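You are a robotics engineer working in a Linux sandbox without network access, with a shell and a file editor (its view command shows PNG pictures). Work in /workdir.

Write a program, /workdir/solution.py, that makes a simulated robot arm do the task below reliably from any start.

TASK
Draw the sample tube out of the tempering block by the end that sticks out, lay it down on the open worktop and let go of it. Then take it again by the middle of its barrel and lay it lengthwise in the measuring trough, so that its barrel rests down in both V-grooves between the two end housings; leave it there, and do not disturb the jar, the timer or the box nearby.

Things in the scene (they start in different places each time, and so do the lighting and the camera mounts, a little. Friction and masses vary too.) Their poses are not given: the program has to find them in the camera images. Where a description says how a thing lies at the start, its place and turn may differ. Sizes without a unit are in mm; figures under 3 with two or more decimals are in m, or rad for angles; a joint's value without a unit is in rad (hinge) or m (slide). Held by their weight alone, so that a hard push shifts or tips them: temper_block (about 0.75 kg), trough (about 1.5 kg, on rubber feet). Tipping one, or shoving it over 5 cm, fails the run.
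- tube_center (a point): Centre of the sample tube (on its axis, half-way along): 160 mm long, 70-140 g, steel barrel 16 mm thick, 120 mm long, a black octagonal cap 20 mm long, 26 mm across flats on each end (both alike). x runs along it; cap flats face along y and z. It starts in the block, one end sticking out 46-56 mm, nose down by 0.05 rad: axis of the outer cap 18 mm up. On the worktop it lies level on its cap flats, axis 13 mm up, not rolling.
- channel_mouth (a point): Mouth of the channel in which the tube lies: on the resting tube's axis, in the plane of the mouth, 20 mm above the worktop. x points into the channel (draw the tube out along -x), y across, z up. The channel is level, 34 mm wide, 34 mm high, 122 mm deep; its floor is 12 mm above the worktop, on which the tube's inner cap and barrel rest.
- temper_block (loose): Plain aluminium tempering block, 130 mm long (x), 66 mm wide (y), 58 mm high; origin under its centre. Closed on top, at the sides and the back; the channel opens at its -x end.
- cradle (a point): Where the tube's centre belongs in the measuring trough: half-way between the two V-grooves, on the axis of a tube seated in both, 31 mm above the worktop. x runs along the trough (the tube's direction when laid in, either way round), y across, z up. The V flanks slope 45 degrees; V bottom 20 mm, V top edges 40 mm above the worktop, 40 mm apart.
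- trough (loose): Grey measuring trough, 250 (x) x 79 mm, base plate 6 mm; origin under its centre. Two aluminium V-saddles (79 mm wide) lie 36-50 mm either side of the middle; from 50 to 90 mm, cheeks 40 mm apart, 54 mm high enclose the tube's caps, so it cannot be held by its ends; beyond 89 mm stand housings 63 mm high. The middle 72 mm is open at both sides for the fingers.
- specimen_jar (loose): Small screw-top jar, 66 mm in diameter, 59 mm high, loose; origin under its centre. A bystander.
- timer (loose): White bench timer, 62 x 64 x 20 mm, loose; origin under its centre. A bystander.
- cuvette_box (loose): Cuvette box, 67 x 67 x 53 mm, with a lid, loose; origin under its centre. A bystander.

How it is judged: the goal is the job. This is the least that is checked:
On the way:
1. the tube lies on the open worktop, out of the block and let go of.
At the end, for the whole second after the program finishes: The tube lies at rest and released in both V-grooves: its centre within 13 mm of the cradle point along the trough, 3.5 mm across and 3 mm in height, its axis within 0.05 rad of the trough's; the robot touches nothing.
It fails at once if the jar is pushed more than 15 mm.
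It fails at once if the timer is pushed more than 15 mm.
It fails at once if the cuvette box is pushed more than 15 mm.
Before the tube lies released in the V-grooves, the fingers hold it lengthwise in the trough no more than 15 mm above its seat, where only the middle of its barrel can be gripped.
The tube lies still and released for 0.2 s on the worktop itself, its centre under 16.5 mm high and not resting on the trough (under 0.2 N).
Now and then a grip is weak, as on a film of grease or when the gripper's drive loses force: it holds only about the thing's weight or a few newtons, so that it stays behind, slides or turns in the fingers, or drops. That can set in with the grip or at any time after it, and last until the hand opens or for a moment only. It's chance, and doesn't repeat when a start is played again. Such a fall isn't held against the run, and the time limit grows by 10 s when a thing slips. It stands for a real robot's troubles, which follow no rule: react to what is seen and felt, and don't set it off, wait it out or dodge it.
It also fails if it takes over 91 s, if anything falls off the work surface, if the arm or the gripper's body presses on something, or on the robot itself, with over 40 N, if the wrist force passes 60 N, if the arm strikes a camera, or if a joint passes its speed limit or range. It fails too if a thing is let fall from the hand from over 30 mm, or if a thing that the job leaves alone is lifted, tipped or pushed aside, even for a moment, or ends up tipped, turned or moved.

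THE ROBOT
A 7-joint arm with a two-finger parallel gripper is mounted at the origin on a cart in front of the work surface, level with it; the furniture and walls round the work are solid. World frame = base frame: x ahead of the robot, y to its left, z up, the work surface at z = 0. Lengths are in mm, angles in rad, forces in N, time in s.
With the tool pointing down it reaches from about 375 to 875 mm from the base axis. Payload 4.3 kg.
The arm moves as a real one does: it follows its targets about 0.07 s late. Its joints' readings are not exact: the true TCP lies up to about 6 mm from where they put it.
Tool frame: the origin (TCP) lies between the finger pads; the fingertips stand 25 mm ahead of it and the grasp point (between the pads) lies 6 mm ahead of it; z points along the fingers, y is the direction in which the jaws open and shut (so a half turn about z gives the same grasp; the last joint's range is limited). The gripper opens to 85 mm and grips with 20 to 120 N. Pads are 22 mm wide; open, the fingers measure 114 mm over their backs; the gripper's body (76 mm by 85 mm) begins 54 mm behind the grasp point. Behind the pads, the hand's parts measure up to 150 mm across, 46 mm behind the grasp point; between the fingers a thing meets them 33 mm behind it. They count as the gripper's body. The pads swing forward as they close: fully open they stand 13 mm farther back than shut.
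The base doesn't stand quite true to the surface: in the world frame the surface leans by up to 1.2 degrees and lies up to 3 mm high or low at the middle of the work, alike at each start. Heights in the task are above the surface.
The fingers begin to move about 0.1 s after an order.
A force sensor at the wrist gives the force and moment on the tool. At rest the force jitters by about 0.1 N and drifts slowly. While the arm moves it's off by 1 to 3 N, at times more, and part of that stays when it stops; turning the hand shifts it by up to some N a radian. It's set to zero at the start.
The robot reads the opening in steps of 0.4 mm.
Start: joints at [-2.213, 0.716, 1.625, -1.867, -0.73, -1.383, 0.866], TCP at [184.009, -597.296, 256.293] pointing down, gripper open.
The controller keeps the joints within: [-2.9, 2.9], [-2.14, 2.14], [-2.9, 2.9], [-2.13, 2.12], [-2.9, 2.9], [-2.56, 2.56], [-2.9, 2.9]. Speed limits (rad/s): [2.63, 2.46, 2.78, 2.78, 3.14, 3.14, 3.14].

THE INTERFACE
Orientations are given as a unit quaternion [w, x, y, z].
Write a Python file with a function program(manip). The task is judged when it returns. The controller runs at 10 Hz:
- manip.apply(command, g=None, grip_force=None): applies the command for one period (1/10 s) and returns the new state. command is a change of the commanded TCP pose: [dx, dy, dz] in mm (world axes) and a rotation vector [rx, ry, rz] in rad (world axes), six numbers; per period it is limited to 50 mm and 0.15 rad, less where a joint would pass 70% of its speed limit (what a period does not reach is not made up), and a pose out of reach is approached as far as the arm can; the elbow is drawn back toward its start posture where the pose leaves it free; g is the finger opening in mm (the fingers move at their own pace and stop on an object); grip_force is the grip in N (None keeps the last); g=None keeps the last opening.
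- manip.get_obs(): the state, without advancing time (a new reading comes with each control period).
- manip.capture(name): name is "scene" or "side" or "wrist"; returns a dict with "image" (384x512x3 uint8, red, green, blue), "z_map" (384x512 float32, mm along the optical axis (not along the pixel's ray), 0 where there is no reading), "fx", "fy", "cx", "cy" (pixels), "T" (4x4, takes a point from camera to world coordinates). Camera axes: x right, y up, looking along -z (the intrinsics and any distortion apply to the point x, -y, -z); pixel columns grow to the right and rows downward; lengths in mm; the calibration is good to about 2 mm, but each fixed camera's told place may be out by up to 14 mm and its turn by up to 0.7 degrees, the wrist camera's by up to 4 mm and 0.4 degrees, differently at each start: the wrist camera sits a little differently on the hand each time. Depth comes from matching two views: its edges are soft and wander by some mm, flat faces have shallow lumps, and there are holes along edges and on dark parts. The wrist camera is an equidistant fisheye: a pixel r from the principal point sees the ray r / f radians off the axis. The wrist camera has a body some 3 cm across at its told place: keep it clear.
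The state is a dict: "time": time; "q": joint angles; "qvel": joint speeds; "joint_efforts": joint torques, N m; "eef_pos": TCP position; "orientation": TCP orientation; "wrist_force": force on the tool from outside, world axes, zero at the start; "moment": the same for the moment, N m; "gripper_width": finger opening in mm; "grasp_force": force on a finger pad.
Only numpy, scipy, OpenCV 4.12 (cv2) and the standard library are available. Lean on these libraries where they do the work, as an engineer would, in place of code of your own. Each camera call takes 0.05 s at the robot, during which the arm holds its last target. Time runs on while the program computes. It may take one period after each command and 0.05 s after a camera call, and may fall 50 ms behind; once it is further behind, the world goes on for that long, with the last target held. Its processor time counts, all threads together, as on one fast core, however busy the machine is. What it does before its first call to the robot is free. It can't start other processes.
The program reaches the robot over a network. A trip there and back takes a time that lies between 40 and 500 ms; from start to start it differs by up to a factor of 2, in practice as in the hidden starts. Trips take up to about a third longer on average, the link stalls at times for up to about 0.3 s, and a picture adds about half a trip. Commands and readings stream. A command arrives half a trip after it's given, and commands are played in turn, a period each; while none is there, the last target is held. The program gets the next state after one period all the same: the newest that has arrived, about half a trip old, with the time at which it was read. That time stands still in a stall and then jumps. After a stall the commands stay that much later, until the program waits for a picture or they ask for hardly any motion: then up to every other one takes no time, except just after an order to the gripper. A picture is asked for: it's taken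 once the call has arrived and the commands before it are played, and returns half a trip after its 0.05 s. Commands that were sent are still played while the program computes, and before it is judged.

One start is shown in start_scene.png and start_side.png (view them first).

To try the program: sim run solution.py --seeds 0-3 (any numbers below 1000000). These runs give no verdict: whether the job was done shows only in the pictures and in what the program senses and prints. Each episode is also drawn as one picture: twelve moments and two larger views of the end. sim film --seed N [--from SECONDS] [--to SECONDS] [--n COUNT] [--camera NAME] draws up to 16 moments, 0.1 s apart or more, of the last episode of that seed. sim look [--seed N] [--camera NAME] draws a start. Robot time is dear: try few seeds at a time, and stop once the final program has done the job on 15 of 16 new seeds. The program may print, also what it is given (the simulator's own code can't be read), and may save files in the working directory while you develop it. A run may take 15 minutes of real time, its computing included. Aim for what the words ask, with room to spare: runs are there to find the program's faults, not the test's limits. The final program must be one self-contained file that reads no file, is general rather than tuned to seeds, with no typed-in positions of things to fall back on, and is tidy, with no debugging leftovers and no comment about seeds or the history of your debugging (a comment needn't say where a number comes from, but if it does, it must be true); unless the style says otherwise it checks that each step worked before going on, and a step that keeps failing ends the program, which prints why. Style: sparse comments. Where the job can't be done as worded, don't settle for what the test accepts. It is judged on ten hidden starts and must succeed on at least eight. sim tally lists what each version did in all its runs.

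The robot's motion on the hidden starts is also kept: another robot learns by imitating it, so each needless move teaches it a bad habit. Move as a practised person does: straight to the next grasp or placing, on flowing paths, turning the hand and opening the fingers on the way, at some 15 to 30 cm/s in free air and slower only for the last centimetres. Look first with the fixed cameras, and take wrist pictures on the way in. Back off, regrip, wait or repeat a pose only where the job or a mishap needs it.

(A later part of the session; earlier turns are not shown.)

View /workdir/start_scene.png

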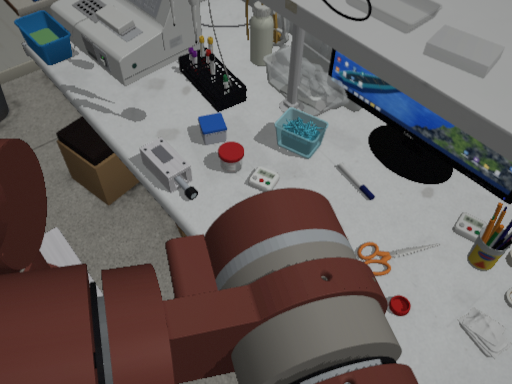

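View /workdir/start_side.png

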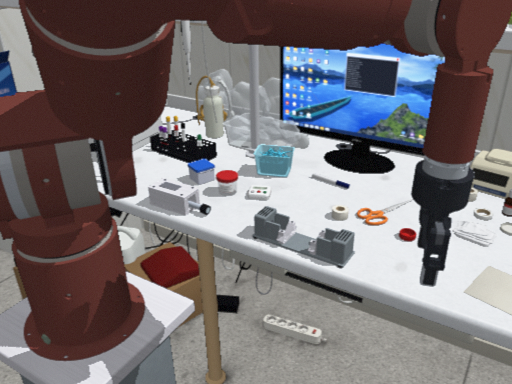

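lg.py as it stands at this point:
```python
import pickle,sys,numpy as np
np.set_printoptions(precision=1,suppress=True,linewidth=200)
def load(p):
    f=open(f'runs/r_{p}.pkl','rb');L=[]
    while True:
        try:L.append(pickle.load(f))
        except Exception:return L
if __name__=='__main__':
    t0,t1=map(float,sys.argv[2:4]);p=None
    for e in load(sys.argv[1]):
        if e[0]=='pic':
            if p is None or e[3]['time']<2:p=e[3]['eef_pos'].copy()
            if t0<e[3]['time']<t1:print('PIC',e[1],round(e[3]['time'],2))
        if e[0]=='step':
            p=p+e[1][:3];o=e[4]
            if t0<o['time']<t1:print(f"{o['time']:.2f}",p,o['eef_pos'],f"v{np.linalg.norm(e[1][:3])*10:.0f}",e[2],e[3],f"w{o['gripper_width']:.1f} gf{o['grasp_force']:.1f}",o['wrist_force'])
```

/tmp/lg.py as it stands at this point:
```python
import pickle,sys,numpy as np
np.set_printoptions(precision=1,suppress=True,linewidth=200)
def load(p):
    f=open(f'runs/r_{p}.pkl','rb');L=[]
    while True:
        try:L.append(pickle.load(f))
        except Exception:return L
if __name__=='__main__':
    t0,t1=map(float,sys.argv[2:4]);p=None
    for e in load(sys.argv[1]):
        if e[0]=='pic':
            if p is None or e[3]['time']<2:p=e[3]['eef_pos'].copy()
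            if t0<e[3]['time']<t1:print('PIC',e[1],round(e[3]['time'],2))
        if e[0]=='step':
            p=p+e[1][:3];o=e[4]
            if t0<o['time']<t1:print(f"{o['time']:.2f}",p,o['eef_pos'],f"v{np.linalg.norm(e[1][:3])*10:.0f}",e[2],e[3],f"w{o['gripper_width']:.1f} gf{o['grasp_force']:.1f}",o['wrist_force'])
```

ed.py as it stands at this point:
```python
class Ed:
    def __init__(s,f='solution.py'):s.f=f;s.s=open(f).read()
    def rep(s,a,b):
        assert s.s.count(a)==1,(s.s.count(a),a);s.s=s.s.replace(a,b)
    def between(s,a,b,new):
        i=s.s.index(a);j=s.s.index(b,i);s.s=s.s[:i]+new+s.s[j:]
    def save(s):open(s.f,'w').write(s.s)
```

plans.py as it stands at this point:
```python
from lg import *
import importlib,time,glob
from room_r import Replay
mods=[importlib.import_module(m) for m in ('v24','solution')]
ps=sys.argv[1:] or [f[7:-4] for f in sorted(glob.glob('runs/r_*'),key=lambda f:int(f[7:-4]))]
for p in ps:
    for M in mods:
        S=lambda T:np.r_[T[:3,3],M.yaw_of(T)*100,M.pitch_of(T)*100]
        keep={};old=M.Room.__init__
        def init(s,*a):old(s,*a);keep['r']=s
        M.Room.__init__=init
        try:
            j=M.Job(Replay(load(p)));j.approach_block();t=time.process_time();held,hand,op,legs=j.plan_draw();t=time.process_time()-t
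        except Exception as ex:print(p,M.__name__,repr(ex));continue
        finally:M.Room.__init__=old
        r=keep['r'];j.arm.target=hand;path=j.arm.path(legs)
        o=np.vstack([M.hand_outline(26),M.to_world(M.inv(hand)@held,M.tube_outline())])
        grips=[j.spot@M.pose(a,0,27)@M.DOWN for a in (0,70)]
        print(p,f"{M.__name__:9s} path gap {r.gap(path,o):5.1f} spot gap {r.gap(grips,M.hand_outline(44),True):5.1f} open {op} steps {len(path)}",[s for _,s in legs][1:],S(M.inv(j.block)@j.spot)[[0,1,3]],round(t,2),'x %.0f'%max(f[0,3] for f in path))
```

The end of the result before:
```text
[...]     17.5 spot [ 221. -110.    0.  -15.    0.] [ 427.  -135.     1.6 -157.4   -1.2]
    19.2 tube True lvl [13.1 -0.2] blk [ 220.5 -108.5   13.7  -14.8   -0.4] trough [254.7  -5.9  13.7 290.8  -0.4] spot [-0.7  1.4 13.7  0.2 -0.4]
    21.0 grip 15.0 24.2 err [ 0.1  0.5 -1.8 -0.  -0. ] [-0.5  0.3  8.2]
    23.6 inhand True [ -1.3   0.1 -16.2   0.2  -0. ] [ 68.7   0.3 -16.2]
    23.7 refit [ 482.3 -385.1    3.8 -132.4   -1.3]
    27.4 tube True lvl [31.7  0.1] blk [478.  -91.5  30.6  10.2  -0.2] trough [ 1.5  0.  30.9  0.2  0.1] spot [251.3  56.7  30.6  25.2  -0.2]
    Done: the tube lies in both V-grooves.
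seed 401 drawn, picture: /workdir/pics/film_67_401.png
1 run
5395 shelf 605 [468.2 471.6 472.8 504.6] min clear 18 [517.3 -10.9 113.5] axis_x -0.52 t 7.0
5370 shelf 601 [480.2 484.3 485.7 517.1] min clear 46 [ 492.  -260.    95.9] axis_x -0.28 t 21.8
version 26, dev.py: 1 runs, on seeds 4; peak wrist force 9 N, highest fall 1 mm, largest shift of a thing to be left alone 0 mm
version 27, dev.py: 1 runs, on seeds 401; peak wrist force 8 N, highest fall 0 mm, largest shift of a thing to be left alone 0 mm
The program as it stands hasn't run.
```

```bash
cd /workdir && python3 - <<'E'
from lg import *
for p,t0,t1 in((5370,7.8,14),(5207,8,17)):
  for e in [e for e in load(p) if e[0]=='step'][::3]:
    o=e[4]
    if t0<o['time']<t1:print(p,round(o['time'],1),o['eef_pos'],round(o['grasp_force'],1),round(o['gripper_width'],1),o['wrist_force'],o['moment']*100)
E
grep -a -o "inhand True \[ *-[67][^]]*\]" runs/r_* | head -40; sim film --seed 4 --from 8.5 --to 14 --n 12 --camera side
```

```text
5370 8.0 [446.1  12.2  33.5] 25.7 25.2 [ 0.1 -0.   0.7] [-7.8 -0.1  0.1]
5370 8.3 [445.8  11.9  34.8] 13.8 25.6 [ 0.4  0.6 -0.4] [ 0.3 -1.3 -0. ]
5370 8.6 [444.5   7.5  36.5] 13.7 25.6 [ 0.1  0.4 -1.1] [ 3.1 -1.7  0.7]
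5370 8.9 [440.3 -21.6  42.7] 13.7 25.6 [ 0.6  1.  -0.3] [ 1.9 -1.8  0.4]
5370 9.2 [435.4 -54.5  45.4] 13.7 25.6 [0.3 1.1 0.4] [ 6.4 -0.9 -0.4]
5370 9.5 [429.8 -85.4  45.5] 13.7 25.6 [ 0.1  0.3 -0.7] [ 4.6 -1.1 -0.8]
5370 9.8 [ 424.4 -102.9   50.1] 25.7 25.2 [ 0.5 -0.5 -1.5] [-10.8  -0.2  -0.3]
5370 10.1 [ 426.5 -103.6   79.6] 25.7 25.2 [ 0.   0.7 -1.4] [-4.7 -2.7 -0.6]
5370 10.4 [ 428.  -108.1  108.6] 25.7 25.2 [-0.1  1.5 -0.7] [-0.3  0.9 -0.1]
5370 10.7 [ 427.4 -149.8  118.2] 25.7 25.2 [ 0.3  0.4 -1.2] [-4.2  0.7  1. ]
5370 11.0 [ 426.7 -201.4  119.3] 25.7 25.2 [-0.1  0.9 -0.7] [-4.8 -0.6 -0.6]
5370 11.3 [ 426.5 -249.1  120.5] 25.7 25.2 [ 0.1  0.5 -1.2] [-5.4 -0.9 -0.6]
5370 11.6 [ 426.3 -301.1  121.6] 25.7 25.2 [ 0.   0.5 -1.7] [-4.9  0.2 -1.2]
5370 11.9 [ 426.1 -347.4  122.8] 25.7 25.2 [-0.8 -0.2 -0.3] [-5.   0.1  0.5]
5370 12.2 [ 425.9 -400.6  124.2] 25.7 25.2 [ 0.2  0.6 -0.7] [-4.7  0.2 -0.1]
5370 12.5 [ 425.5 -451.1  125.3] 25.7 25.2 [-0.1 -0.4 -1.1] [-6.4 -0.5  0. ]
5370 12.8 [ 426.1 -485.9  116.1] 25.7 25.2 [ 0.4 -0.  -0.7] [-7.3 -1.4 -0.1]
5370 13.1 [ 426.4 -492.    87.9] 25.7 25.2 [ 0.1  0.6 -0.7] [-5.2 -0.2 -0.9]
5370 13.9 [ 427.1 -486.9   49.7] 25.9 25.2 [0.8 0.1 0.7] [28.2 -9.7 -7.1]
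5207 8.0 [518.5  -2.3  31.5] 0.0 44.0 [ 0.2 -0.1 -0.1] [-2.3 -0.6 -0.7]
5207 8.3 [518.5  -2.3  31.5] 25.7 25.2 [ 0.2 -0.4  0.6] [-5.   2.2 -0.9]
5207 8.6 [518.4  -2.2  31.9] 25.5 25.2 [ 0.3  0.3 -1.2] [-4.9 -5.2 -1.4]
5207 8.9 [520.   -0.   35.9] 16.8 25.6 [ 0.3  0.9 -0.8] [-3.4 -1.   0.2]
5207 9.2 [525.6   0.6  44.3] 16.8 25.6 [ 0.4 -0.1 -0.4] [ 5.  -2.1 -1.8]
5207 9.5 [531.7  -1.7  50.4] 16.8 25.6 [-0.5  0.7 -0.7] [11.2  0.7  0. ]
5207 9.8 [535.6 -11.7  52.3] 16.8 25.6 [-1.1  0.1 -0.6] [ 7.8 13.8  3.5]
5207 10.1 [539.8 -24.7  54.4] 16.8 25.6 [-0.7  0.2 -0.5] [9.9 5.7 0.9]
5207 10.4 [544.4 -35.7  56.6] 16.8 25.6 [-0.1 -0.2 -1.9] [9.  2.8 0.4]
5207 10.7 [550.  -45.9  59.6] 16.8 25.6 [ 0.5  0.5 -1.5] [13.6  2.6 -0.8]
5207 11.0 [556.1 -55.4  63. ] 16.7 25.6 [-0.3 -0.1 -1.4] [13.9  2.8 -0.9]
5207 11.3 [564.3 -59.5  69.4] 16.7 25.6 [-0.2  0.2 -1. ] [17.7  4.  -0. ]
5207 11.6 [568.8 -67.4  72. ] 16.7 25.6 [-0.1 -0.  -0.7] [19.8  7.   0.7]
5207 11.9 [572.8 -82.3  74.1] 16.6 25.6 [-0.3 -0.4 -1.4] [12.4 19.9  4.1]
5207 12.2 [578.1 -91.1  75.4] 16.5 25.6 [-0.5 -0.2 -0.9] [15.3 13.4  3.6]
5207 12.5 [ 581.6 -100.3   77.2] 15.7 25.6 [-0.2 -0.4 -0.9] [17.3  7.   0. ]
5207 12.8 [ 587.4 -112.3   80. ] 16.6 25.6 [ 0.4 -0.9 -1.3] [16.   7.  -0.4]
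5207 13.1 [ 596.4 -115.    81.3] 16.6 25.6 [-0.1 -0.4 -1. ] [15.5 10.3  0.9]
5207 13.4 [ 608.4 -111.5   80.9] 16.6 25.6 [-0.2 -1.  -0.8] [13.4 10.9  1.9]
5207 13.7 [622.6 -99.3  80.5] 16.6 25.6 [-0.3 -0.2 -1. ] [15.5  8.8  2.1]
5207 14.0 [635.3 -95.7  79.4] 16.6 25.6 [-0.6 -0.5 -1. ] [13.8  9.4  3. ]
5207 14.3 [646.2 -96.6  78.3] 16.6 25.6 [-0.4  0.4 -1. ] [17.3  8.4  0.8]
5207 14.6 [ 651.  -111.    75.3] 16.6 25.6 [ 0.4  0.  -0.7] [14.4  5.3 -1.5]
5207 14.9 [ 653.2 -124.2   68.4] 16.6 25.6 [ 0.1 -0.1 -1. ] [14.7  5.8  0.7]
5207 15.2 [ 655.9 -135.4   64.2] 16.6 25.6 [-0.   0.1 -0.9] [13.2  4.9  0.5]
5207 15.5 [ 659.5 -150.9   58.2] 16.6 25.6 [ 0.2 -0.6 -1.1] [ 9.7  3.8 -0.1]
5207 15.8 [ 662.9 -164.9   52.9] 16.6 25.6 [-0.3 -0.2 -0.6] [6.2 2.5 1.2]
5207 16.1 [ 666.1 -178.5   47.7] 16.6 25.6 [-0.   0.  -0.5] [ 6.   2.3 -0.1]
runs/r_1675.pkl:inhand True [-69.   -1.  -15.2   1.4  -0.7]
runs/r_1676.pkl:inhand True [-68.6  -0.9 -16.1   2.   -0.8]
runs/r_1677.pkl:inhand True [-68.6  -0.4 -15.1   0.4  -0.8]
runs/r_1770.pkl:inhand True [-68.1  -1.3 -17.5   2.   -1.8]
runs/r_1816.pkl:inhand True [-68.6  -0.2 -15.4   0.3  -0.5]
runs/r_1847.pkl:inhand True [-69.7  -0.3 -15.    0.7  -0.4]
runs/r_1891.pkl:inhand True [-68.5  -1.4 -15.3   2.4  -0.5]
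runs/r_1960.pkl:inhand True [-68.   -0.5 -21.7   0.8 -10.2]
runs/r_2967.pkl:inhand True [-69.   -1.1 -14.8   1.6  -0. ]
runs/r_2986.pkl:inhand True [-69.5  -0.2 -15.1   0.3  -1. ]
runs/r_3006.pkl:inhand True [-69.5  -0.6 -15.7   0.8  -0.6]
runs/r_3029.pkl:inhand True [-68.4   0.2 -22.9  -0.4 -10. ]
runs/r_3160.pkl:inhand True [-68.8  -0.5 -14.8   0.7  -0.3]
runs/r_3179.pkl:inhand True [-68.9  -0.6 -15.1   0.7   0. ]
runs/r_3253.pkl:inhand True [-70.3  -0.5 -15.5   0.8  -0.9]
runs/r_3254.pkl:inhand True [-69.7  -0.1 -14.8   0.1   0.1]
runs/r_3698.pkl:inhand True [-69.7  -0.5 -15.2   0.7  -0.2]
runs/r_3857.pkl:inhand True [-69.5   0.  -15.   -0.1  -0.5]
runs/r_3858.pkl:inhand True [-70.   -0.2 -15.4   0.5  -1. ]
runs/r_3859.pkl:inhand True [-68.3  -1.3 -15.7   1.8  -1.3]
runs/r_4514.pkl:inhand True [-69.8  -0.6 -16.    1.   -1.3]
runs/r_4759.pkl:inhand True [-69.9  -1.2 -23.    1.9  -1.1]
runs/r_4760.pkl:inhand True [-69.6  -0.2 -14.3   0.3   0.7]
runs/r_4937.pkl:inhand True [-68.9  -0.5 -18.6   0.8   1.1]
runs/r_5207.pkl:inhand True [-71.    0.  -25.    0.2 -10. ]
runs/r_5370.pkl:inhand True [-68.8   0.1 -24.1  -0.3 -10. ]
runs/r_5395.pkl:inhand True [-70.    0.1 -15.1   0.   -0.6]
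picture: /workdir/pics/part_25_4.png
```

```bash
cd /workdir && awk 'length>116 {print FILENAME": "FNR": "length}' solution.py; sed -n 1,42p solution.py; sed -n '/^class Shelf/,/^class Room/p;/def way_out/,/^# Robot/p' solution.py; sed -n '/^class Job/,$p' solution.py
```

```text
"""Draw the sample tube out of its block, lay it down, regrip it and seat it in the trough.

Poses are 4x4 matrices in the world frame, lengths are in mm. The block's x axis points out of
its mouth; the tube's and the trough's x axes point toward the hand's camera side.
"""
import functools
import itertools

import cv2
import numpy as np
from numpy.linalg import inv, norm
from scipy.optimize import least_squares
from scipy.spatial import cKDTree
from scipy.spatial.transform import Rotation

PERIOD = 0.1
BLEND = np.array([1, 3, 4, 4, 3, 1]) / 16
FAST, BRISK, DRAW, SLOW, CAREFUL, CREEP = 260, 170, 110, 50, 40, 18
TURN_RATE = 0.9
REACH = (385, 860)
LAST_JOINT_LIMIT = 2.75
WRIST, WRIST_RADIUS = np.array([0, 0, -348.0]), 82  # its housing, with room for the cameras' error
WRIST_SWING = 40  # how much farther ahead the housing reaches after a quick sideways move
JOINT_SPEEDS = np.array([2.63, 2.46, 2.78, 2.78, 3.14, 3.14, 3.14])

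TUBE_END, CAP_AT, CAP, BARREL = 80, 70, 26, 16
MOUTH, DRAW_HEIGHT, REST_HEIGHT, SEAT_HEIGHT = 65, 29, 13, 31.3
CAP_DEPTH, BARREL_DEPTH = 14, 15.5  # tube axis ahead of the TCP
REST_GAP, SEAT_GAP = 2.0, 3.5  # at release: the arm is too stiff to press the tube down
CLOSING_RISE = (0.2, 0.2, 0.3, 0.5, 0.6, 0.6)  # the pads swing forward as they close
CARRY_HEIGHT, SEARCH_HEIGHT = 120, 190
GRIP_FORCE, BUMP_FORCE = 25, 15
SQUEEZE = 1.6  # no more, so that fingers that have lost the tube do not shut and strike it
MARGIN, LEAST_MARGIN = 6, 1
SOFT_EDGE = 3.5  # things reach this far beyond their clean depth readings
MAX_STEPS = 8

CELL = 5.0
GRID_ORIGIN, GRID_SHAPE = np.array([150.0, -850.0]), (170, 340)
DOWN = np.diag([1.0, -1.0, -1.0, 1.0])


class Shelf:
    """The edge that overhangs the worktop at the height of the arm's wrist."""

    def __init__(self, views):
        points = max((view.points[view.smooth & view.band(400, 650) & (view.points[:, 0] > REACH[0])]
                      for view in views), key=len)
        self.front = self.underside = np.inf
        if len(points) > 500:
            self.front = np.percentile(points[:, 0], 3)
            self.underside = np.percentile(points[np.abs(points[:, 0] - self.front) < 8, 2], 1)

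    def overreach(self, hand):
        """By how much the hand is too far ahead for the wrist to keep clear."""
        x, _, z = to_world(hand, WRIST)
        below = np.clip(self.underside - z, 0, WRIST_RADIUS)
        return x + np.sqrt(WRIST_RADIUS ** 2 - below ** 2) - self.front

    def kept_clear(self, hand, spare=0):
        return pose(-max(self.overreach(hand) + spare, 0)) @ hand


class Room:
    def way_out(self, line, held):
        """The tube's legs on the straightest way out that keeps the margin, or else most of it."""
        depth = MOUTH + TUBE_END - to_local(line, held[:3, 3])[0]
        depths = [d for d in (70, 50, 35, 20, 0) if d < depth - 15]
        shares = (0, 0.4, 0.7, 1, 1.2)
        options = itertools.product(shares + tuple(-s for s in shares[1:]), shares, (26, 16, 8))

        def cost(option):
            swing, tilt, clear = option
            end = to_world(leaving_channel(line, -clear, swing, tilt), along_tube([CAP_AT]))
            return abs(swing) + 1.2 * tilt - clear / 50 + shortfall(self.to_edge, end, 45) / 60

        @functools.lru_cache(None)
        def to_mouth(swing, tilt):
            # Lift it off the channel's floor first; angle it before it moves ahead.
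            way = ([raised(held, 3.5), leaving_channel(line, depth, swing, tilt)] if swing or tilt
                   else [raised(held @ pose(8), 3.5)])
            way += [leaving_channel(line, d, swing, tilt) for d in depths]
            return way, self.gap_along(way)

        most, best = -np.inf, None
        for swing, tilt, clear in sorted(options, key=cost):
            way, gap = to_mouth(swing, tilt)
            end = leaving_channel(line, -clear, swing, tilt)
            if gap <= most + 0.5 or any(self.shelf.overreach(stop @ self.grip) > 0 for stop in way + [end]):
                continue
            gap = min(gap, self.gap_along([way[-1], end]))
            if gap > most + 0.5:
                speed = CAREFUL if swing or tilt else DRAW
                most, best = gap, ([(way[0], SLOW)] + [(stop, speed) for stop in way[1:]]
                                   + [(end, speed if clear > 20 else CAREFUL)])
            if gap >= MARGIN:
                break
        if most < LEAST_MARGIN:
            raise Failure("there is no room to draw the tube out without touching something")
        return best

    def way_across(self, start, goal):
        """The tube's legs to over its place: low if there is room, else over everything, else None."""
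        x, y, _ = to_local(start, goal[:3, 3])
        for corners in ([], [start @ pose(0, y)], [start @ pose(x)]):
            if self.gap_along([start] + corners + [goal], with_block=True) > MARGIN:
                return [(stop, SLOW if corners else DRAW) for stop in corners + [goal]]
        stops = [raised(start, 70), raised(goal, 75), goal]
        if self.gap_along([start] + stops, with_block=True) > LEAST_MARGIN:
            return list(zip(stops, (DRAW, BRISK, DRAW)))
        return None

    def spots_near(self, drawn, least_turn):
        """Places with room for the tube and both grips, nearest to a drawn tube's first."""
        axis = along_tube(np.linspace(-CAP_AT, CAP_AT, 9))
        fingers = np.array([(x, y, 0.0) for x in (0, CAP_AT / 2, CAP_AT) for y in (-33, 33)])
        turns = np.arange(max(-10, np.ceil(least_turn / 0.15)), 11) * 0.15
        ahead = np.r_[-30:250:10, 260:520:20]
        shifts = np.stack(np.meshgrid(ahead, np.arange(-160, 161, 10), turns), -1).reshape(-1, 3)
        dx, dy, turn = shifts.T[..., None]

        def placed(points):
            x = dx + np.cos(turn) * points[:, 0] - np.sin(turn) * points[:, 1]
            y = dy + np.sin(turn) * points[:, 0] + np.cos(turn) * points[:, 1]
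            return to_world(drawn, np.stack([x, y, 0 * x], axis=-1))

        axis, fingers = placed(axis), placed(fingers)
        crowded = np.maximum(shortfall(self.to_things, axis, 30), shortfall(self.to_things, fingers, 25))
        outlying = np.maximum(shortfall(self.to_edge, axis, 45),
                              REACH[0] + 15 - norm(axis[:, 4:, :2], axis=-1).min(axis=1))
        cost = 10 * crowded + 8 * outlying + norm(shifts[:, :2], axis=1) + 120 * np.abs(shifts[:, 2])
        reach = np.where(dx < 250, [70, 45], WRIST_RADIUS + WRIST_SWING)
        under_shelf = (axis[:, [4, 8], 0] + reach > self.shelf.front).any(axis=1)
        cost[(crowded > 10) | (outlying > 15) | under_shelf] = np.inf
        hand = to_world(pose(z=CAP_DEPTH) @ DOWN, hand_outline(CAP + 18))
        outline = np.vstack([tube_outline(), hand, hand + [CAP_AT, 0, 0]])
        for i in np.argsort(cost)[:min(np.isfinite(cost).sum(), 400)]:
            x, y, yaw = shifts[i]
            spot = self.view.under(drawn @ pose(x, y, 0, yaw))
            if self.gap([spot @ pose(z=REST_HEIGHT)], outline, with_block=True) > MARGIN:
                yield spot


# Robot
class Job:
    def __init__(self, manip):
        self.manip = manip
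        views = self.survey()
        self.block = locate_block(views)[0]
        if self.block is None:
            raise Failure("the fixed cameras do not show the block")
        self.trough, self.far_view = locate_trough(views)
        self.arm = Arm(manip, Shelf(views))
        self.view = self.loose = self.room = self.tube = self.spot = self.in_hand = None
        self.has_rested = False

    def survey(self):
        return [View(shot, shot["T"]) for shot in [self.manip.capture(name) for name in ("scene", "side")]]

    def approach_block(self):
        """Swing round the base to above the cap and measure the block and the tube from there."""
        start, goal = self.arm.target, self.block @ pose(MOUTH + 58, 0, 148) @ DOWN
        legs = []
        for s in np.linspace(0, 1, 9)[1:-1]:
            x, y, z = (1 - s) * start[:3, 3] + s * goal[:3, 3]
            out = ((1 - s) * norm(start[:2, 3]) + s * norm(goal[:2, 3])) / np.hypot(x, y)
            yaw = yaw_of(start) + s * wrap(yaw_of(goal) - yaw_of(start))
            legs.append((pose(x * out, y * out, z, yaw) @ DOWN, FAST))
        self.arm.move(*legs, (goal, FAST))

        self.view = self.arm.look()[0]
        self.block = fit_body(self.view, block_distance, self.block, 0.8, spread=40)
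        if self.block is None:
            raise Failure("the wrist camera does not find the block")
        if self.trough is None:  # the arm may have hidden it
            self.trough, self.far_view = locate_trough(self.survey())
        if self.trough is None:
            raise Failure("the fixed cameras do not show the trough")
        # The block, seen by both, shows how far the fixed camera is out.
        far = self.far_view
        far_block = fit_body(far, block_distance, self.block, 2.5, spread=32)
        shift = np.zeros(3) if far_block is None else (self.block - far_block)[:3, 3]
        self.trough = self.view.under(pose(*shift) @ self.trough)
        afar = [far.points[mask] + shift for mask in (far.band(-6, 6), far.band(14, 100) & far.smooth)]
        self.tube = self.block @ pose(MOUTH - 29, 0, 21.5, pitch=0.05)
        if not self.measure_tube():
            self.find_tube()
        if not self.tube_in_block():
            raise Failure("the tube is not in the block")
        self.room = Room(self.view, self.loose, afar, self.tube, self.block, self.trough, self.arm.shelf)

    def refit(self, distance, known, ignore=None):
        """A thing's pose from the last view, or None if the view does not show it well."""
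        if norm(known[:2, 3] - self.arm.target[:2, 3]) > 220:
            return None
        return fit_body(self.view, distance, known, 0.8, spread=24, ignore=ignore)

    def measure_tube(self):
        """Update the tube's pose from the last view, starting from where it should be."""
        self.loose = loose_points(self.view, self.block, self.trough)
        tube, support = fit_tube(self.loose, self.tube)
        tube = tube if support else search_tube(self.view, self.loose)
        if tube is not None:
            self.tube = tube
        return tube is not None

    def find_tube(self):
        """Rise with open fingers and look for the tube round where it was last."""
        arm = self.arm
        last = self.view.standing(self.tube[:2, 3], yaw_of(arm.target))
        by_trough = norm(last[:2, 3] - self.trough[:2, 3]) < 230  # it may lie on top of it
        first = SEARCH_HEIGHT - 30 if by_trough else CARRY_HEIGHT - 10
        for dx, height in ((0, first), (100, SEARCH_HEIGHT), (-130, SEARCH_HEIGHT)):
            lift = first - 10 - self.view.height(arm.target[:3, 3])
            if arm.state["gripper_width"] < CAP + 3:
                arm.release(CAP + 10)
            legs = [(raised(arm.target, lift), BRISK)] if lift > 0 else []
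            outlook = arm.shelf.kept_clear(last @ pose(dx, 0, height) @ DOWN, WRIST_SWING)
            arm.move(*legs, (outlook, FAST), guarded=False)
            self.view = arm.look()[0]
            block, trough = self.refit(block_distance, self.block), self.refit(trough_distance, self.trough)
            self.block = self.block if block is None else block
            self.trough = self.trough if trough is None else trough
            if self.measure_tube():
                return
        raise Failure("the tube is nowhere to be seen")

    def tube_in_block(self):
        ends = to_local(self.block, to_world(self.tube, along_tube([-TUBE_END, TUBE_END])))
        return any(abs(x) < MOUTH and abs(y) < 17 and z < 46 for x, y, z in ends)

    def tube_on_worktop(self):
        caps = self.view.height(to_world(self.tube, along_tube([-CAP_AT, CAP_AT])))
        return np.abs(caps - REST_HEIGHT).max() < 3

    def tube_seated(self):
        tube = inv(self.trough @ pose(z=SEAT_HEIGHT)) @ self.tube
        return (np.abs(tube[:3, 3]) < (10, 2.5, 2)).all() and norm(tube[1:3, 0]) < 0.035

    def take(self, tube, hand, opening, width):
        arm = self.arm
        legs = [(hand @ pose(z=-25), BRISK), (hand @ pose(z=-5), SLOW * 1.5), (hand, CREEP * 1.5)]
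        aside = norm(to_local(hand, arm.target[:3, 3])[:2])
        turn = abs(wrap(yaw_of(hand) - yaw_of(arm.target)))
        above = self.view.height(arm.target[:3, 3]) - self.view.height(hand[:3, 3])
        if aside + 80 * turn > 8:
            legs.insert(0, (hand @ pose(z=-np.clip(above, 45, 75)), BRISK))
        arm.move(*legs, opening=opening)
        arm.grip(width)
        self.in_hand = inv(hand) @ tube

    def holding_at(self, tube):
        return tube @ inv(self.in_hand)

    def measure_in_hand(self):
        """Look at the held tube and note how it sits in the fingers; returns its pose or None."""
        self.view, hand = self.arm.look()
        points = loose_points(self.view, self.block, self.trough)
        points = points[np.abs(to_local(hand, points)[:, 1]) < 20]
        grip = hand @ pose(z=BARREL_DEPTH)
        for turn in (0, 0.25, -0.25, 0.5, -0.5, 0.8, -0.8, 1.1, -1.1):
            guess = grip @ pose(pitch=turn) @ inv(grip) @ hand @ self.in_hand
            tube, support = fit_tube(points, guess)
            if support:
                self.in_hand = inv(hand) @ tube
                return tube
        return None

    def set_down(self, goal, gap):
        """Lower the tube to goal and let go of it."""
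        arm, hand = self.arm, self.holding_at(raised(goal, gap))
        above = arm.target[2, 3] - hand[2, 3]
        legs = [(raised(hand, dz), speed) for dz, speed in ((55, DRAW), (22, DRAW), (5, SLOW))
                if above > dz + 2]
        try:
            arm.move(*legs, (hand, CREEP))
        except Bump:
            if arm.target[2, 3] - hand[2, 3] > 13:
                raise
        arm.release(arm.held_width + 18)
        self.tube, self.in_hand = goal, None

    def lay_on_worktop(self, under_hand):
        """Set the tube down with the hand level; if it has tilted, the worktop rights it."""
        seen = self.measure_in_hand() is not None
        centre, axis = (DOWN @ self.in_hand)[:3, 3], (DOWN @ self.in_hand)[:3, 0]
        along = centre[0] / axis[0]
        depth = max(along * axis[2] - centre[2], CAP_DEPTH - 1)
        self.in_hand = DOWN @ pose(along, 0, -depth)
        place = self.view.under(under_hand) @ pose(along, 0, REST_HEIGHT)
        self.set_down(place, REST_GAP if seen else 8)

    def look_at_middle(self, rise):
        """Lift the open fingers clear of the laid tube and look at it from over its middle."""
        over = self.tube @ pose(z=BARREL_DEPTH + rise) @ DOWN
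        self.arm.move((raised(self.arm.target, rise - 8), BRISK), (over, BRISK), guarded=False)
        self.view = self.arm.look()[0]

    def plan_draw(self):
        """The tube's pose as it will be held, the hand's pose and opening, and the hand's legs."""
        tube = inv(self.block) @ self.tube
        tube = tube if tube[0, 0] > 0 else tube @ pose(yaw=np.pi)
        line = self.block
        if abs(yaw_of(tube)) > 0.06:  # mostly out already, and askew
            at_mouth = to_world(tube, along_tube([(MOUTH - tube[0, 3]) / tube[0, 0]]))[0]
            line = self.block @ pose(*at_mouth[:2], yaw=yaw_of(tube)) @ pose(-MOUTH)
        x, y, z = to_local(line, to_world(self.block @ tube, along_tube([CAP_AT])))[0]
        held = line @ pose(x, y, z, pitch=np.clip(pitch_of(tube), 0.03, 0.12)) @ pose(-CAP_AT)

        room = self.room
        opening = room.choose_grip(held)
        legs = room.way_out(line, held)
        least_turn = min(self.arm.state["q"][6] + 0.2 - LAST_JOINT_LIMIT, 0)
        for spot in room.spots_near(line @ pose(MOUTH + TUBE_END + 26), least_turn):
            across = room.way_across(legs[-1][0], spot @ pose(z=DRAW_HEIGHT))
            if across:
                self.spot = spot
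                return held, held @ room.grip, opening, [(stop @ room.grip, speed) for stop, speed in legs + across]
        raise Failure("there is no open place on the worktop that the tube can be brought to")

    def draw_out(self):
        held, hand, opening, legs = self.plan_draw()
        self.take(held, hand, opening, CAP)
        self.arm.move(*legs)
        self.lay_on_worktop(self.arm.target)

    def pick_up(self):
        """Grip the tube as near its middle as there is room for the fingers."""
        base = self.arm.facing(self.view.under(self.tube))
        centre, axis = (inv(base) @ self.tube)[:3, 3], (inv(base) @ self.tube)[:3, 0]
        slope = -np.arctan(axis[2] / axis[0])
        tube = base @ pose(*centre, pitch=slope)
        others = cKDTree(self.loose[tube_distance(to_local(tube, self.loose)) > 6]), self.room.columns
        for along in (0, 8, -8, 16, -16, 28, -28, 42, -42, CAP_AT, -CAP_AT):
            width = CAP if abs(along) == CAP_AT else BARREL
            for depth, spare in itertools.product((BARREL_DEPTH, BARREL_DEPTH + 4), (22, 10)):
                hand = (tube @ pose(along, pitch=np.clip(slope, -0.35, 0.35) - slope)
                        @ pose(z=depth) @ DOWN)
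                outline = to_world(hand, hand_outline(width + spare))
                gap = min(self.view.height(outline).min(),
                          *(tree.query(outline)[0].min() - SOFT_EDGE for tree in others),
                          block_distance(to_local(self.block, outline)).min(),
                          trough_distance(to_local(self.trough, outline)).min())
                if (gap > 2.5 and REACH[0] - 10 < norm(hand[:2, 3]) < REACH[1]
                        and self.arm.shelf.overreach(raised(hand, 25)) < 0):
                    return self.take(tube, hand, width + spare, width)
        raise Failure("the tube lies where the fingers cannot get at it")

    def carry_to(self, place):
        """Lift the tube clear of everything and bring the hand over a place on the worktop."""
        arm = self.arm
        lift = CARRY_HEIGHT - 10 - self.view.height(arm.target[:3, 3])
        legs = [(raised(arm.target, max(lift, 55)), BRISK)] if lift > 0 else []
        over = arm.shelf.kept_clear(place @ pose(z=CARRY_HEIGHT) @ DOWN, WRIST_SWING)
        arm.move(*legs, (over, FAST), lifting=True)

    def lay_aside(self):
        under_hand = self.arm.facing(self.spot) @ pose(-(DOWN @ self.in_hand)[0, 3])
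        self.carry_to(under_hand)
        self.lay_on_worktop(under_hand)

    def gripped_at_middle(self):
        held = DOWN @ self.in_hand
        return abs(held[0, 3]) < 18 and abs(pitch_of(held)) < 0.3

    def seat(self):
        """Carry the tube to the trough and lower it in; False if it sits badly in the fingers."""
        self.trough = self.arm.facing(self.trough)
        self.carry_to(self.trough)
        tube = self.measure_in_hand()
        if tube is None or not self.gripped_at_middle():
            return False
        trough = self.refit(trough_distance, self.trough, ignore=tube)
        if trough is None:
            raise Mishap("the wrist camera does not find the trough")
        self.trough = trough
        self.set_down(self.trough @ pose(z=SEAT_HEIGHT), SEAT_GAP)
        return True

    def next_step(self):
        """Do what the tube's present state calls for and look at the result; True when seated."""
        in_trough = False
        if not self.arm.held_width and self.tube_in_block():
            self.draw_out()
        else:
            if not self.arm.held_width:
                self.has_rested |= self.tube_on_worktop()
                self.pick_up()
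            in_trough = self.has_rested and self.gripped_at_middle() and self.seat()
            if not in_trough:
                self.lay_aside()
        self.look_at_middle(60 if in_trough else 42)
        if not self.measure_tube():
            raise Mishap("the tube is not where it was laid")
        return in_trough and self.tube_seated()

    def recover(self):
        """Keep hold of a tube that is in the air; otherwise let go and find it."""
        arm = self.arm
        if self.in_hand is not None:
            self.tube = arm.measured() @ self.in_hand
        if arm.held_width and self.view.height(arm.target[:3, 3]) > 50 and not self.tube_in_block():
            return
        arm.held_width = self.in_hand = None
        self.find_tube()

    def run(self):
        self.approach_block()
        for _ in range(MAX_STEPS):
            try:
                if self.next_step():
                    return
            except Mishap as mishap:
                print(f"{self.arm.state['time']:.1f} s: {mishap}")
                self.recover()
        raise Failure("the tube is still not seated after repeated tries")


def program(manip):
    try:
        Job(manip).run()
        print("Done: the tube lies in both V-grooves.")
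    except (Failure, Mishap) as reason:
        print(f"Stopped: {reason}.")
```

```bash
cd /workdir && python3 - <<'E'
from ed import Ed
e=Ed()
e.rep('''        for corners in ([], [start @ pose(0, y)], [start @ pose(x)]):
''','''        detours = [[start @ pose(0, y)], [start @ pose(x)]] if np.hypot(x, y) < 150 else []
        for corners in [[]] + detours:
''')
e.rep('''        reach = np.where(dx < 250,''','''        # The wrist has to clear the shelf with the hand over the tube's middle and over its cap.
        reach = np.where(dx < 250,''')
e.save()
E
python3 plans.py | grep solution | awk '{print $1,$5,$8,$10,$12,$NF}' | column -c 200; sim run solution.py --seeds 500-503; sim tally | tail -1
```

```text
seed 500: ran (24.32 s, 0.83 s of it while the program computed)
  peaks (forces smoothed over 0.04 s; joint_speed as a share of its limit): {'wrist_N': 9.0, 'joint_speed': 0.37}
  printed:
    Done: the tube lies in both V-grooves.
seed 501: ran (23.69 s, 0.63 s of it while the program computed)
  peaks (forces smoothed over 0.04 s; joint_speed as a share of its limit): {'wrist_N': 10.59, 'joint_speed': 0.33}
  printed:
    Done: the tube lies in both V-grooves.
seed 502: ran (29.31 s, 0.86 s of it while the program computed)
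  peaks (forces smoothed over 0.04 s; joint_speed as a share of its limit): {'wrist_N': 10.68, 'joint_speed': 0.36}
  printed:
    16.8 s: the grip has gone too weak to lift the tube
    Done: the tube lies in both V-grooves.
seed 503: ran (24.5 s, 0.8 s of it while the program computed)
  peaks (forces smoothed over 0.04 s; joint_speed as a share of its limit): {'wrist_N': 10.87, 'joint_speed': 0.48}
  printed:
    Done: the tube lies in both V-grooves.
seed 500 drawn, picture: /workdir/pics/film_71_500.png
seed 501 drawn, picture: /workdir/pics/film_71_501.png
seed 502 drawn, picture: /workdir/pics/film_71_502.png
seed 503 drawn, picture: /workdir/pics/film_71_503.png
4 run
version 28, solution.py as it stands: 4 runs, on seeds 500-503; peak wrist force 11 N, highest fall 6 mm, largest shift of a thing to be left alone 0 mm
bash: column: command not found
```

```bash
cd /workdir && python3 plans.py | grep solution | cut -c1-62; sim run solution.py --seeds 504-507; sim tally | tail -1
```

```text
1496 solution  path gap  43.4 spot gap  36.4 open 44 steps 19 
1497 solution  path gap 178.0 spot gap   6.3 open 44 steps 19 
1591 solution  path gap  62.7 spot gap  57.9 open 44 steps 19 
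1675 solution  path gap 178.0 spot gap   6.1 open 44 steps 19 
1676 solution  path gap  43.4 spot gap  36.4 open 44 steps 19 
1677 solution  path gap  62.7 spot gap  58.0 open 44 steps 19 
1770 solution  path gap  79.5 spot gap  66.2 open 44 steps 18 
1816 solution  path gap   9.1 spot gap   7.3 open 44 steps 36 
1847 solution  path gap  62.9 spot gap  57.7 open 44 steps 20 
1891 solution  path gap  58.3 spot gap  53.5 open 44 steps 20 
1960 solution  path gap   8.4 spot gap   8.8 open 44 steps 61 
2967 solution  path gap   8.5 spot gap   8.0 open 44 steps 93 
2986 solution  path gap   6.2 spot gap  11.6 open 44 steps 47 
3006 solution  path gap  24.0 spot gap   8.0 open 44 steps 19 
3029 solution  path gap   9.2 spot gap   7.3 open 44 steps 36 
3160 solution  path gap   8.0 spot gap   9.8 open 44 steps 90 
3179 solution  path gap   8.5 spot gap   7.0 open 44 steps 36 
3253 solution  path gap   9.9 spot gap   7.8 open 35 steps 44 
3254 solution  path gap  47.3 spot gap  12.0 open 44 steps 20 
3424 solution  path gap  43.2 spot gap  35.9 open 44 steps 19 
3443 solution  path gap 122.9 spot gap  13.3 open 44 steps 19 
3698 solution  path gap   8.6 spot gap   7.0 open 44 steps 22 
3857 solution  path gap 103.4 spot gap  11.3 open 44 steps 20 
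3858 solution  path gap  51.5 spot gap  45.4 open 44 steps 43 
3859 solution  path gap  49.4 spot gap  43.8 open 44 steps 19 
4514 solution  path gap   6.4 spot gap   8.2 open 35 steps 46 
4759 solution  path gap   6.2 spot gap   7.2 open 35 steps 46 
4760 solution  path gap  47.4 spot gap  12.2 open 44 steps 20 
4896 solution  path gap   6.5 spot gap   8.5 open 35 steps 47 
4937 solution  path gap  49.5 spot gap  44.0 open 44 steps 19 
5207 solution  path gap  11.5 spot gap   8.0 open 44 steps 70 
5370 solution  path gap   9.4 spot gap   7.5 open 44 steps 36 
5395 solution  path gap   5.9 spot gap  10.0 open 44 steps 70 
seed 504: ran (28.04 s, 1.34 s of it while the program computed)
  peaks (forces smoothed over 0.04 s; joint_speed as a share of its limit): {'wrist_N': 8.77, 'joint_speed': 0.55}
  printed:
    Done: the tube lies in both V-grooves.
seed 505: ran (25.44 s, 1.33 s of it while the program computed)
  peaks (forces smoothed over 0.04 s; joint_speed as a share of its limit): {'wrist_N': 8.94, 'joint_speed': 0.42}
  printed:
    Done: the tube lies in both V-grooves.
seed 506: ran (23.99 s, 1.28 s of it while the program computed)
  peaks (forces smoothed over 0.04 s; joint_speed as a share of its limit): {'wrist_N': 10.93, 'joint_speed': 0.48}
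  printed:
    Done: the tube lies in both V-grooves.
seed 507: ran (23.02 s, 1.13 s of it while the program computed)
  peaks (forces smoothed over 0.04 s; joint_speed as a share of its limit): {'wrist_N': 11.89, 'joint_speed': 0.33}
  printed:
    Done: the tube lies in both V-grooves.
seed 504 drawn, picture: /workdir/pics/film_75_504.png
seed 505 drawn, picture: /workdir/pics/film_75_505.png
seed 506 drawn, picture: /workdir/pics/film_75_506.png
seed 507 drawn, picture: /workdir/pics/film_75_507.png
4 run
version 28, solution.py as it stands: 8 runs, on seeds 500-507; peak wrist force 12 N, highest fall 6 mm, largest shift of a thing to be left alone 0 mm
```

```bash
cd /workdir && sim run solution.py --seeds 508-511; sim tally | tail -1
```

```text
seed 508: ran (22.55 s, 0.73 s of it while the program computed)
  peaks (forces smoothed over 0.04 s; joint_speed as a share of its limit): {'wrist_N': 8.66, 'joint_speed': 0.53}
  printed:
    Done: the tube lies in both V-grooves.
seed 509: ran (24.9 s, 0.82 s of it while the program computed)
  peaks (forces smoothed over 0.04 s; joint_speed as a share of its limit): {'wrist_N': 10.99, 'joint_speed': 0.37}
  printed:
    Done: the tube lies in both V-grooves.
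seed 510: ran (22.46 s, 0.81 s of it while the program computed)
  peaks (forces smoothed over 0.04 s; joint_speed as a share of its limit): {'wrist_N': 9.57, 'joint_speed': 0.48}
  printed:
    Done: the tube lies in both V-grooves.
seed 511: ran (22.8 s, 0.64 s of it while the program computed)
  peaks (forces smoothed over 0.04 s; joint_speed as a share of its limit): {'wrist_N': 9.26, 'joint_speed': 0.43}
  printed:
    Done: the tube lies in both V-grooves.
seed 508 drawn, picture: /workdir/pics/film_79_508.png
seed 509 drawn, picture: /workdir/pics/film_79_509.png
seed 510 drawn, picture: /workdir/pics/film_79_510.png
seed 511 drawn, picture: /workdir/pics/film_79_511.png
4 run
version 28, solution.py as it stands: 12 runs, on seeds 500-511; peak wrist force 12 N, highest fall 6 mm, largest shift of a thing to be left alone 0 mm
```

```bash
cd /workdir && sim run solution.py --seeds 512-515; sim tally; python3 - <<'E'
import cv2,glob,numpy as np
T=[]
for s in range(500,516):
    im=cv2.imread(glob.glob(f'pics/film_*_{s}.png')[0]);c=im[735:1035,170:430].copy();cv2.putText(c,str(s),(4,20),0,.7,(255,0,0),2);T.append(c)
cv2.imwrite('m.png',np.vstack([np.hstack(T[:6]),np.hstack(T[6:12]),np.hstack(T[12:]+[T[0]*0]*2)]))
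E
```

View /workdir/m.png

```text
seed 512: ran (23.27 s, 0.73 s of it while the program computed)
  peaks (forces smoothed over 0.04 s; joint_speed as a share of its limit): {'wrist_N': 14.41, 'joint_speed': 0.38}
  printed:
    Done: the tube lies in both V-grooves.
seed 513: ran (25.27 s, 0.81 s of it while the program computed)
  peaks (forces smoothed over 0.04 s; joint_speed as a share of its limit): {'wrist_N': 9.94, 'joint_speed': 0.47}
  printed:
    Done: the tube lies in both V-grooves.
seed 514: ran (23.07 s, 0.71 s of it while the program computed)
  peaks (forces smoothed over 0.04 s; joint_speed as a share of its limit): {'wrist_N': 10.75, 'joint_speed': 0.36}
  printed:
    Done: the tube lies in both V-grooves.
seed 515: ran (22.37 s, 0.82 s of it while the program computed)
  peaks (forces smoothed over 0.04 s; joint_speed as a share of its limit): {'wrist_N': 9.67, 'joint_speed': 0.42}
  printed:
    Done: the tube lies in both V-grooves.
seed 512 drawn, picture: /workdir/pics/film_83_512.png
seed 513 drawn, picture: /workdir/pics/film_83_513.png
seed 514 drawn, picture: /workdir/pics/film_83_514.png
seed 515 drawn, picture: /workdir/pics/film_83_515.png
4 run
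versions 1-16: 35 runs
version 17, solution.py: 4 runs, on seeds 200-203; peak wrist force 56 N, highest fall 1 mm, largest shift of a thing to be left alone 0 mm
version 18, dev.py: 1 runs, on seeds 201; peak wrist force 11 N, highest fall 0 mm, largest shift of a thing to be left alone 0 mm
version 19, dev.py: 4 runs, on seeds 210-212,311; peak wrist force 11 N, highest fall 1 mm, largest shift of a thing to be left alone 5 mm
version 20, solution.py: 12 runs, on seeds 300-311; peak wrist force 16 N, highest fall 1 mm, largest shift of a thing to be left alone 5 mm
version 21, dev.py: 2 runs, on seeds 8,311; peak wrist force 11 N, highest fall 1 mm, largest shift of a thing to be left alone 0 mm
version 22, dev.py: 1 runs, on seeds 311; peak wrist force 1 N, highest fall 1 mm, largest shift of a thing to be left alone 0 mm
version 23, dev.py: 1 runs, on seeds 212; peak wrist force 10 N, highest fall 5 mm, largest shift of a thing to be left alone 0 mm
version 24, solution.py: 4 runs, on seeds 400-403; peak wrist force 11 N, highest fall 1 mm, largest shift of a thing to be left alone 0 mm
version 25, dev.py: 1 runs, on seeds 401; peak wrist force 2 N, highest fall 0 mm, largest shift of a thing to be left alone 0 mm
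version 26, dev.py: 1 runs, on seeds 4; peak wrist force 9 N, highest fall 1 mm, largest shift of a thing to be left alone 0 mm
version 27, dev.py: 1 runs, on seeds 401; peak wrist force 8 N, highest fall 0 mm, largest shift of a thing to be left alone 0 mm
version 28, solution.py as it stands: 16 runs, on seeds 500-515; peak wrist force 14 N, highest fall 6 mm, largest shift of a thing to be left alone 0 mm
```

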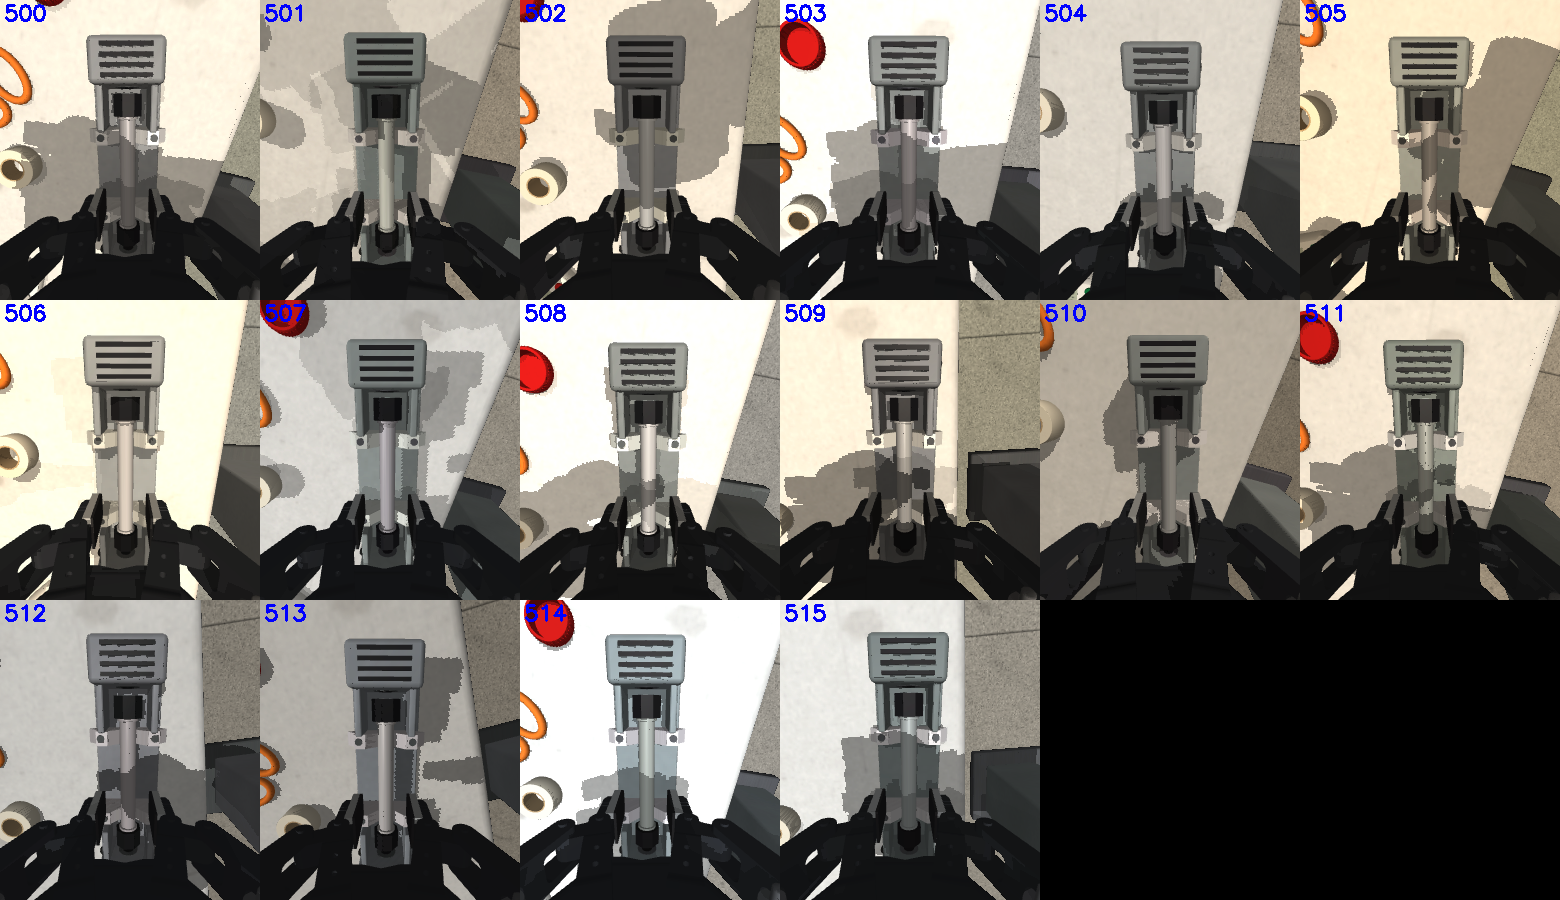

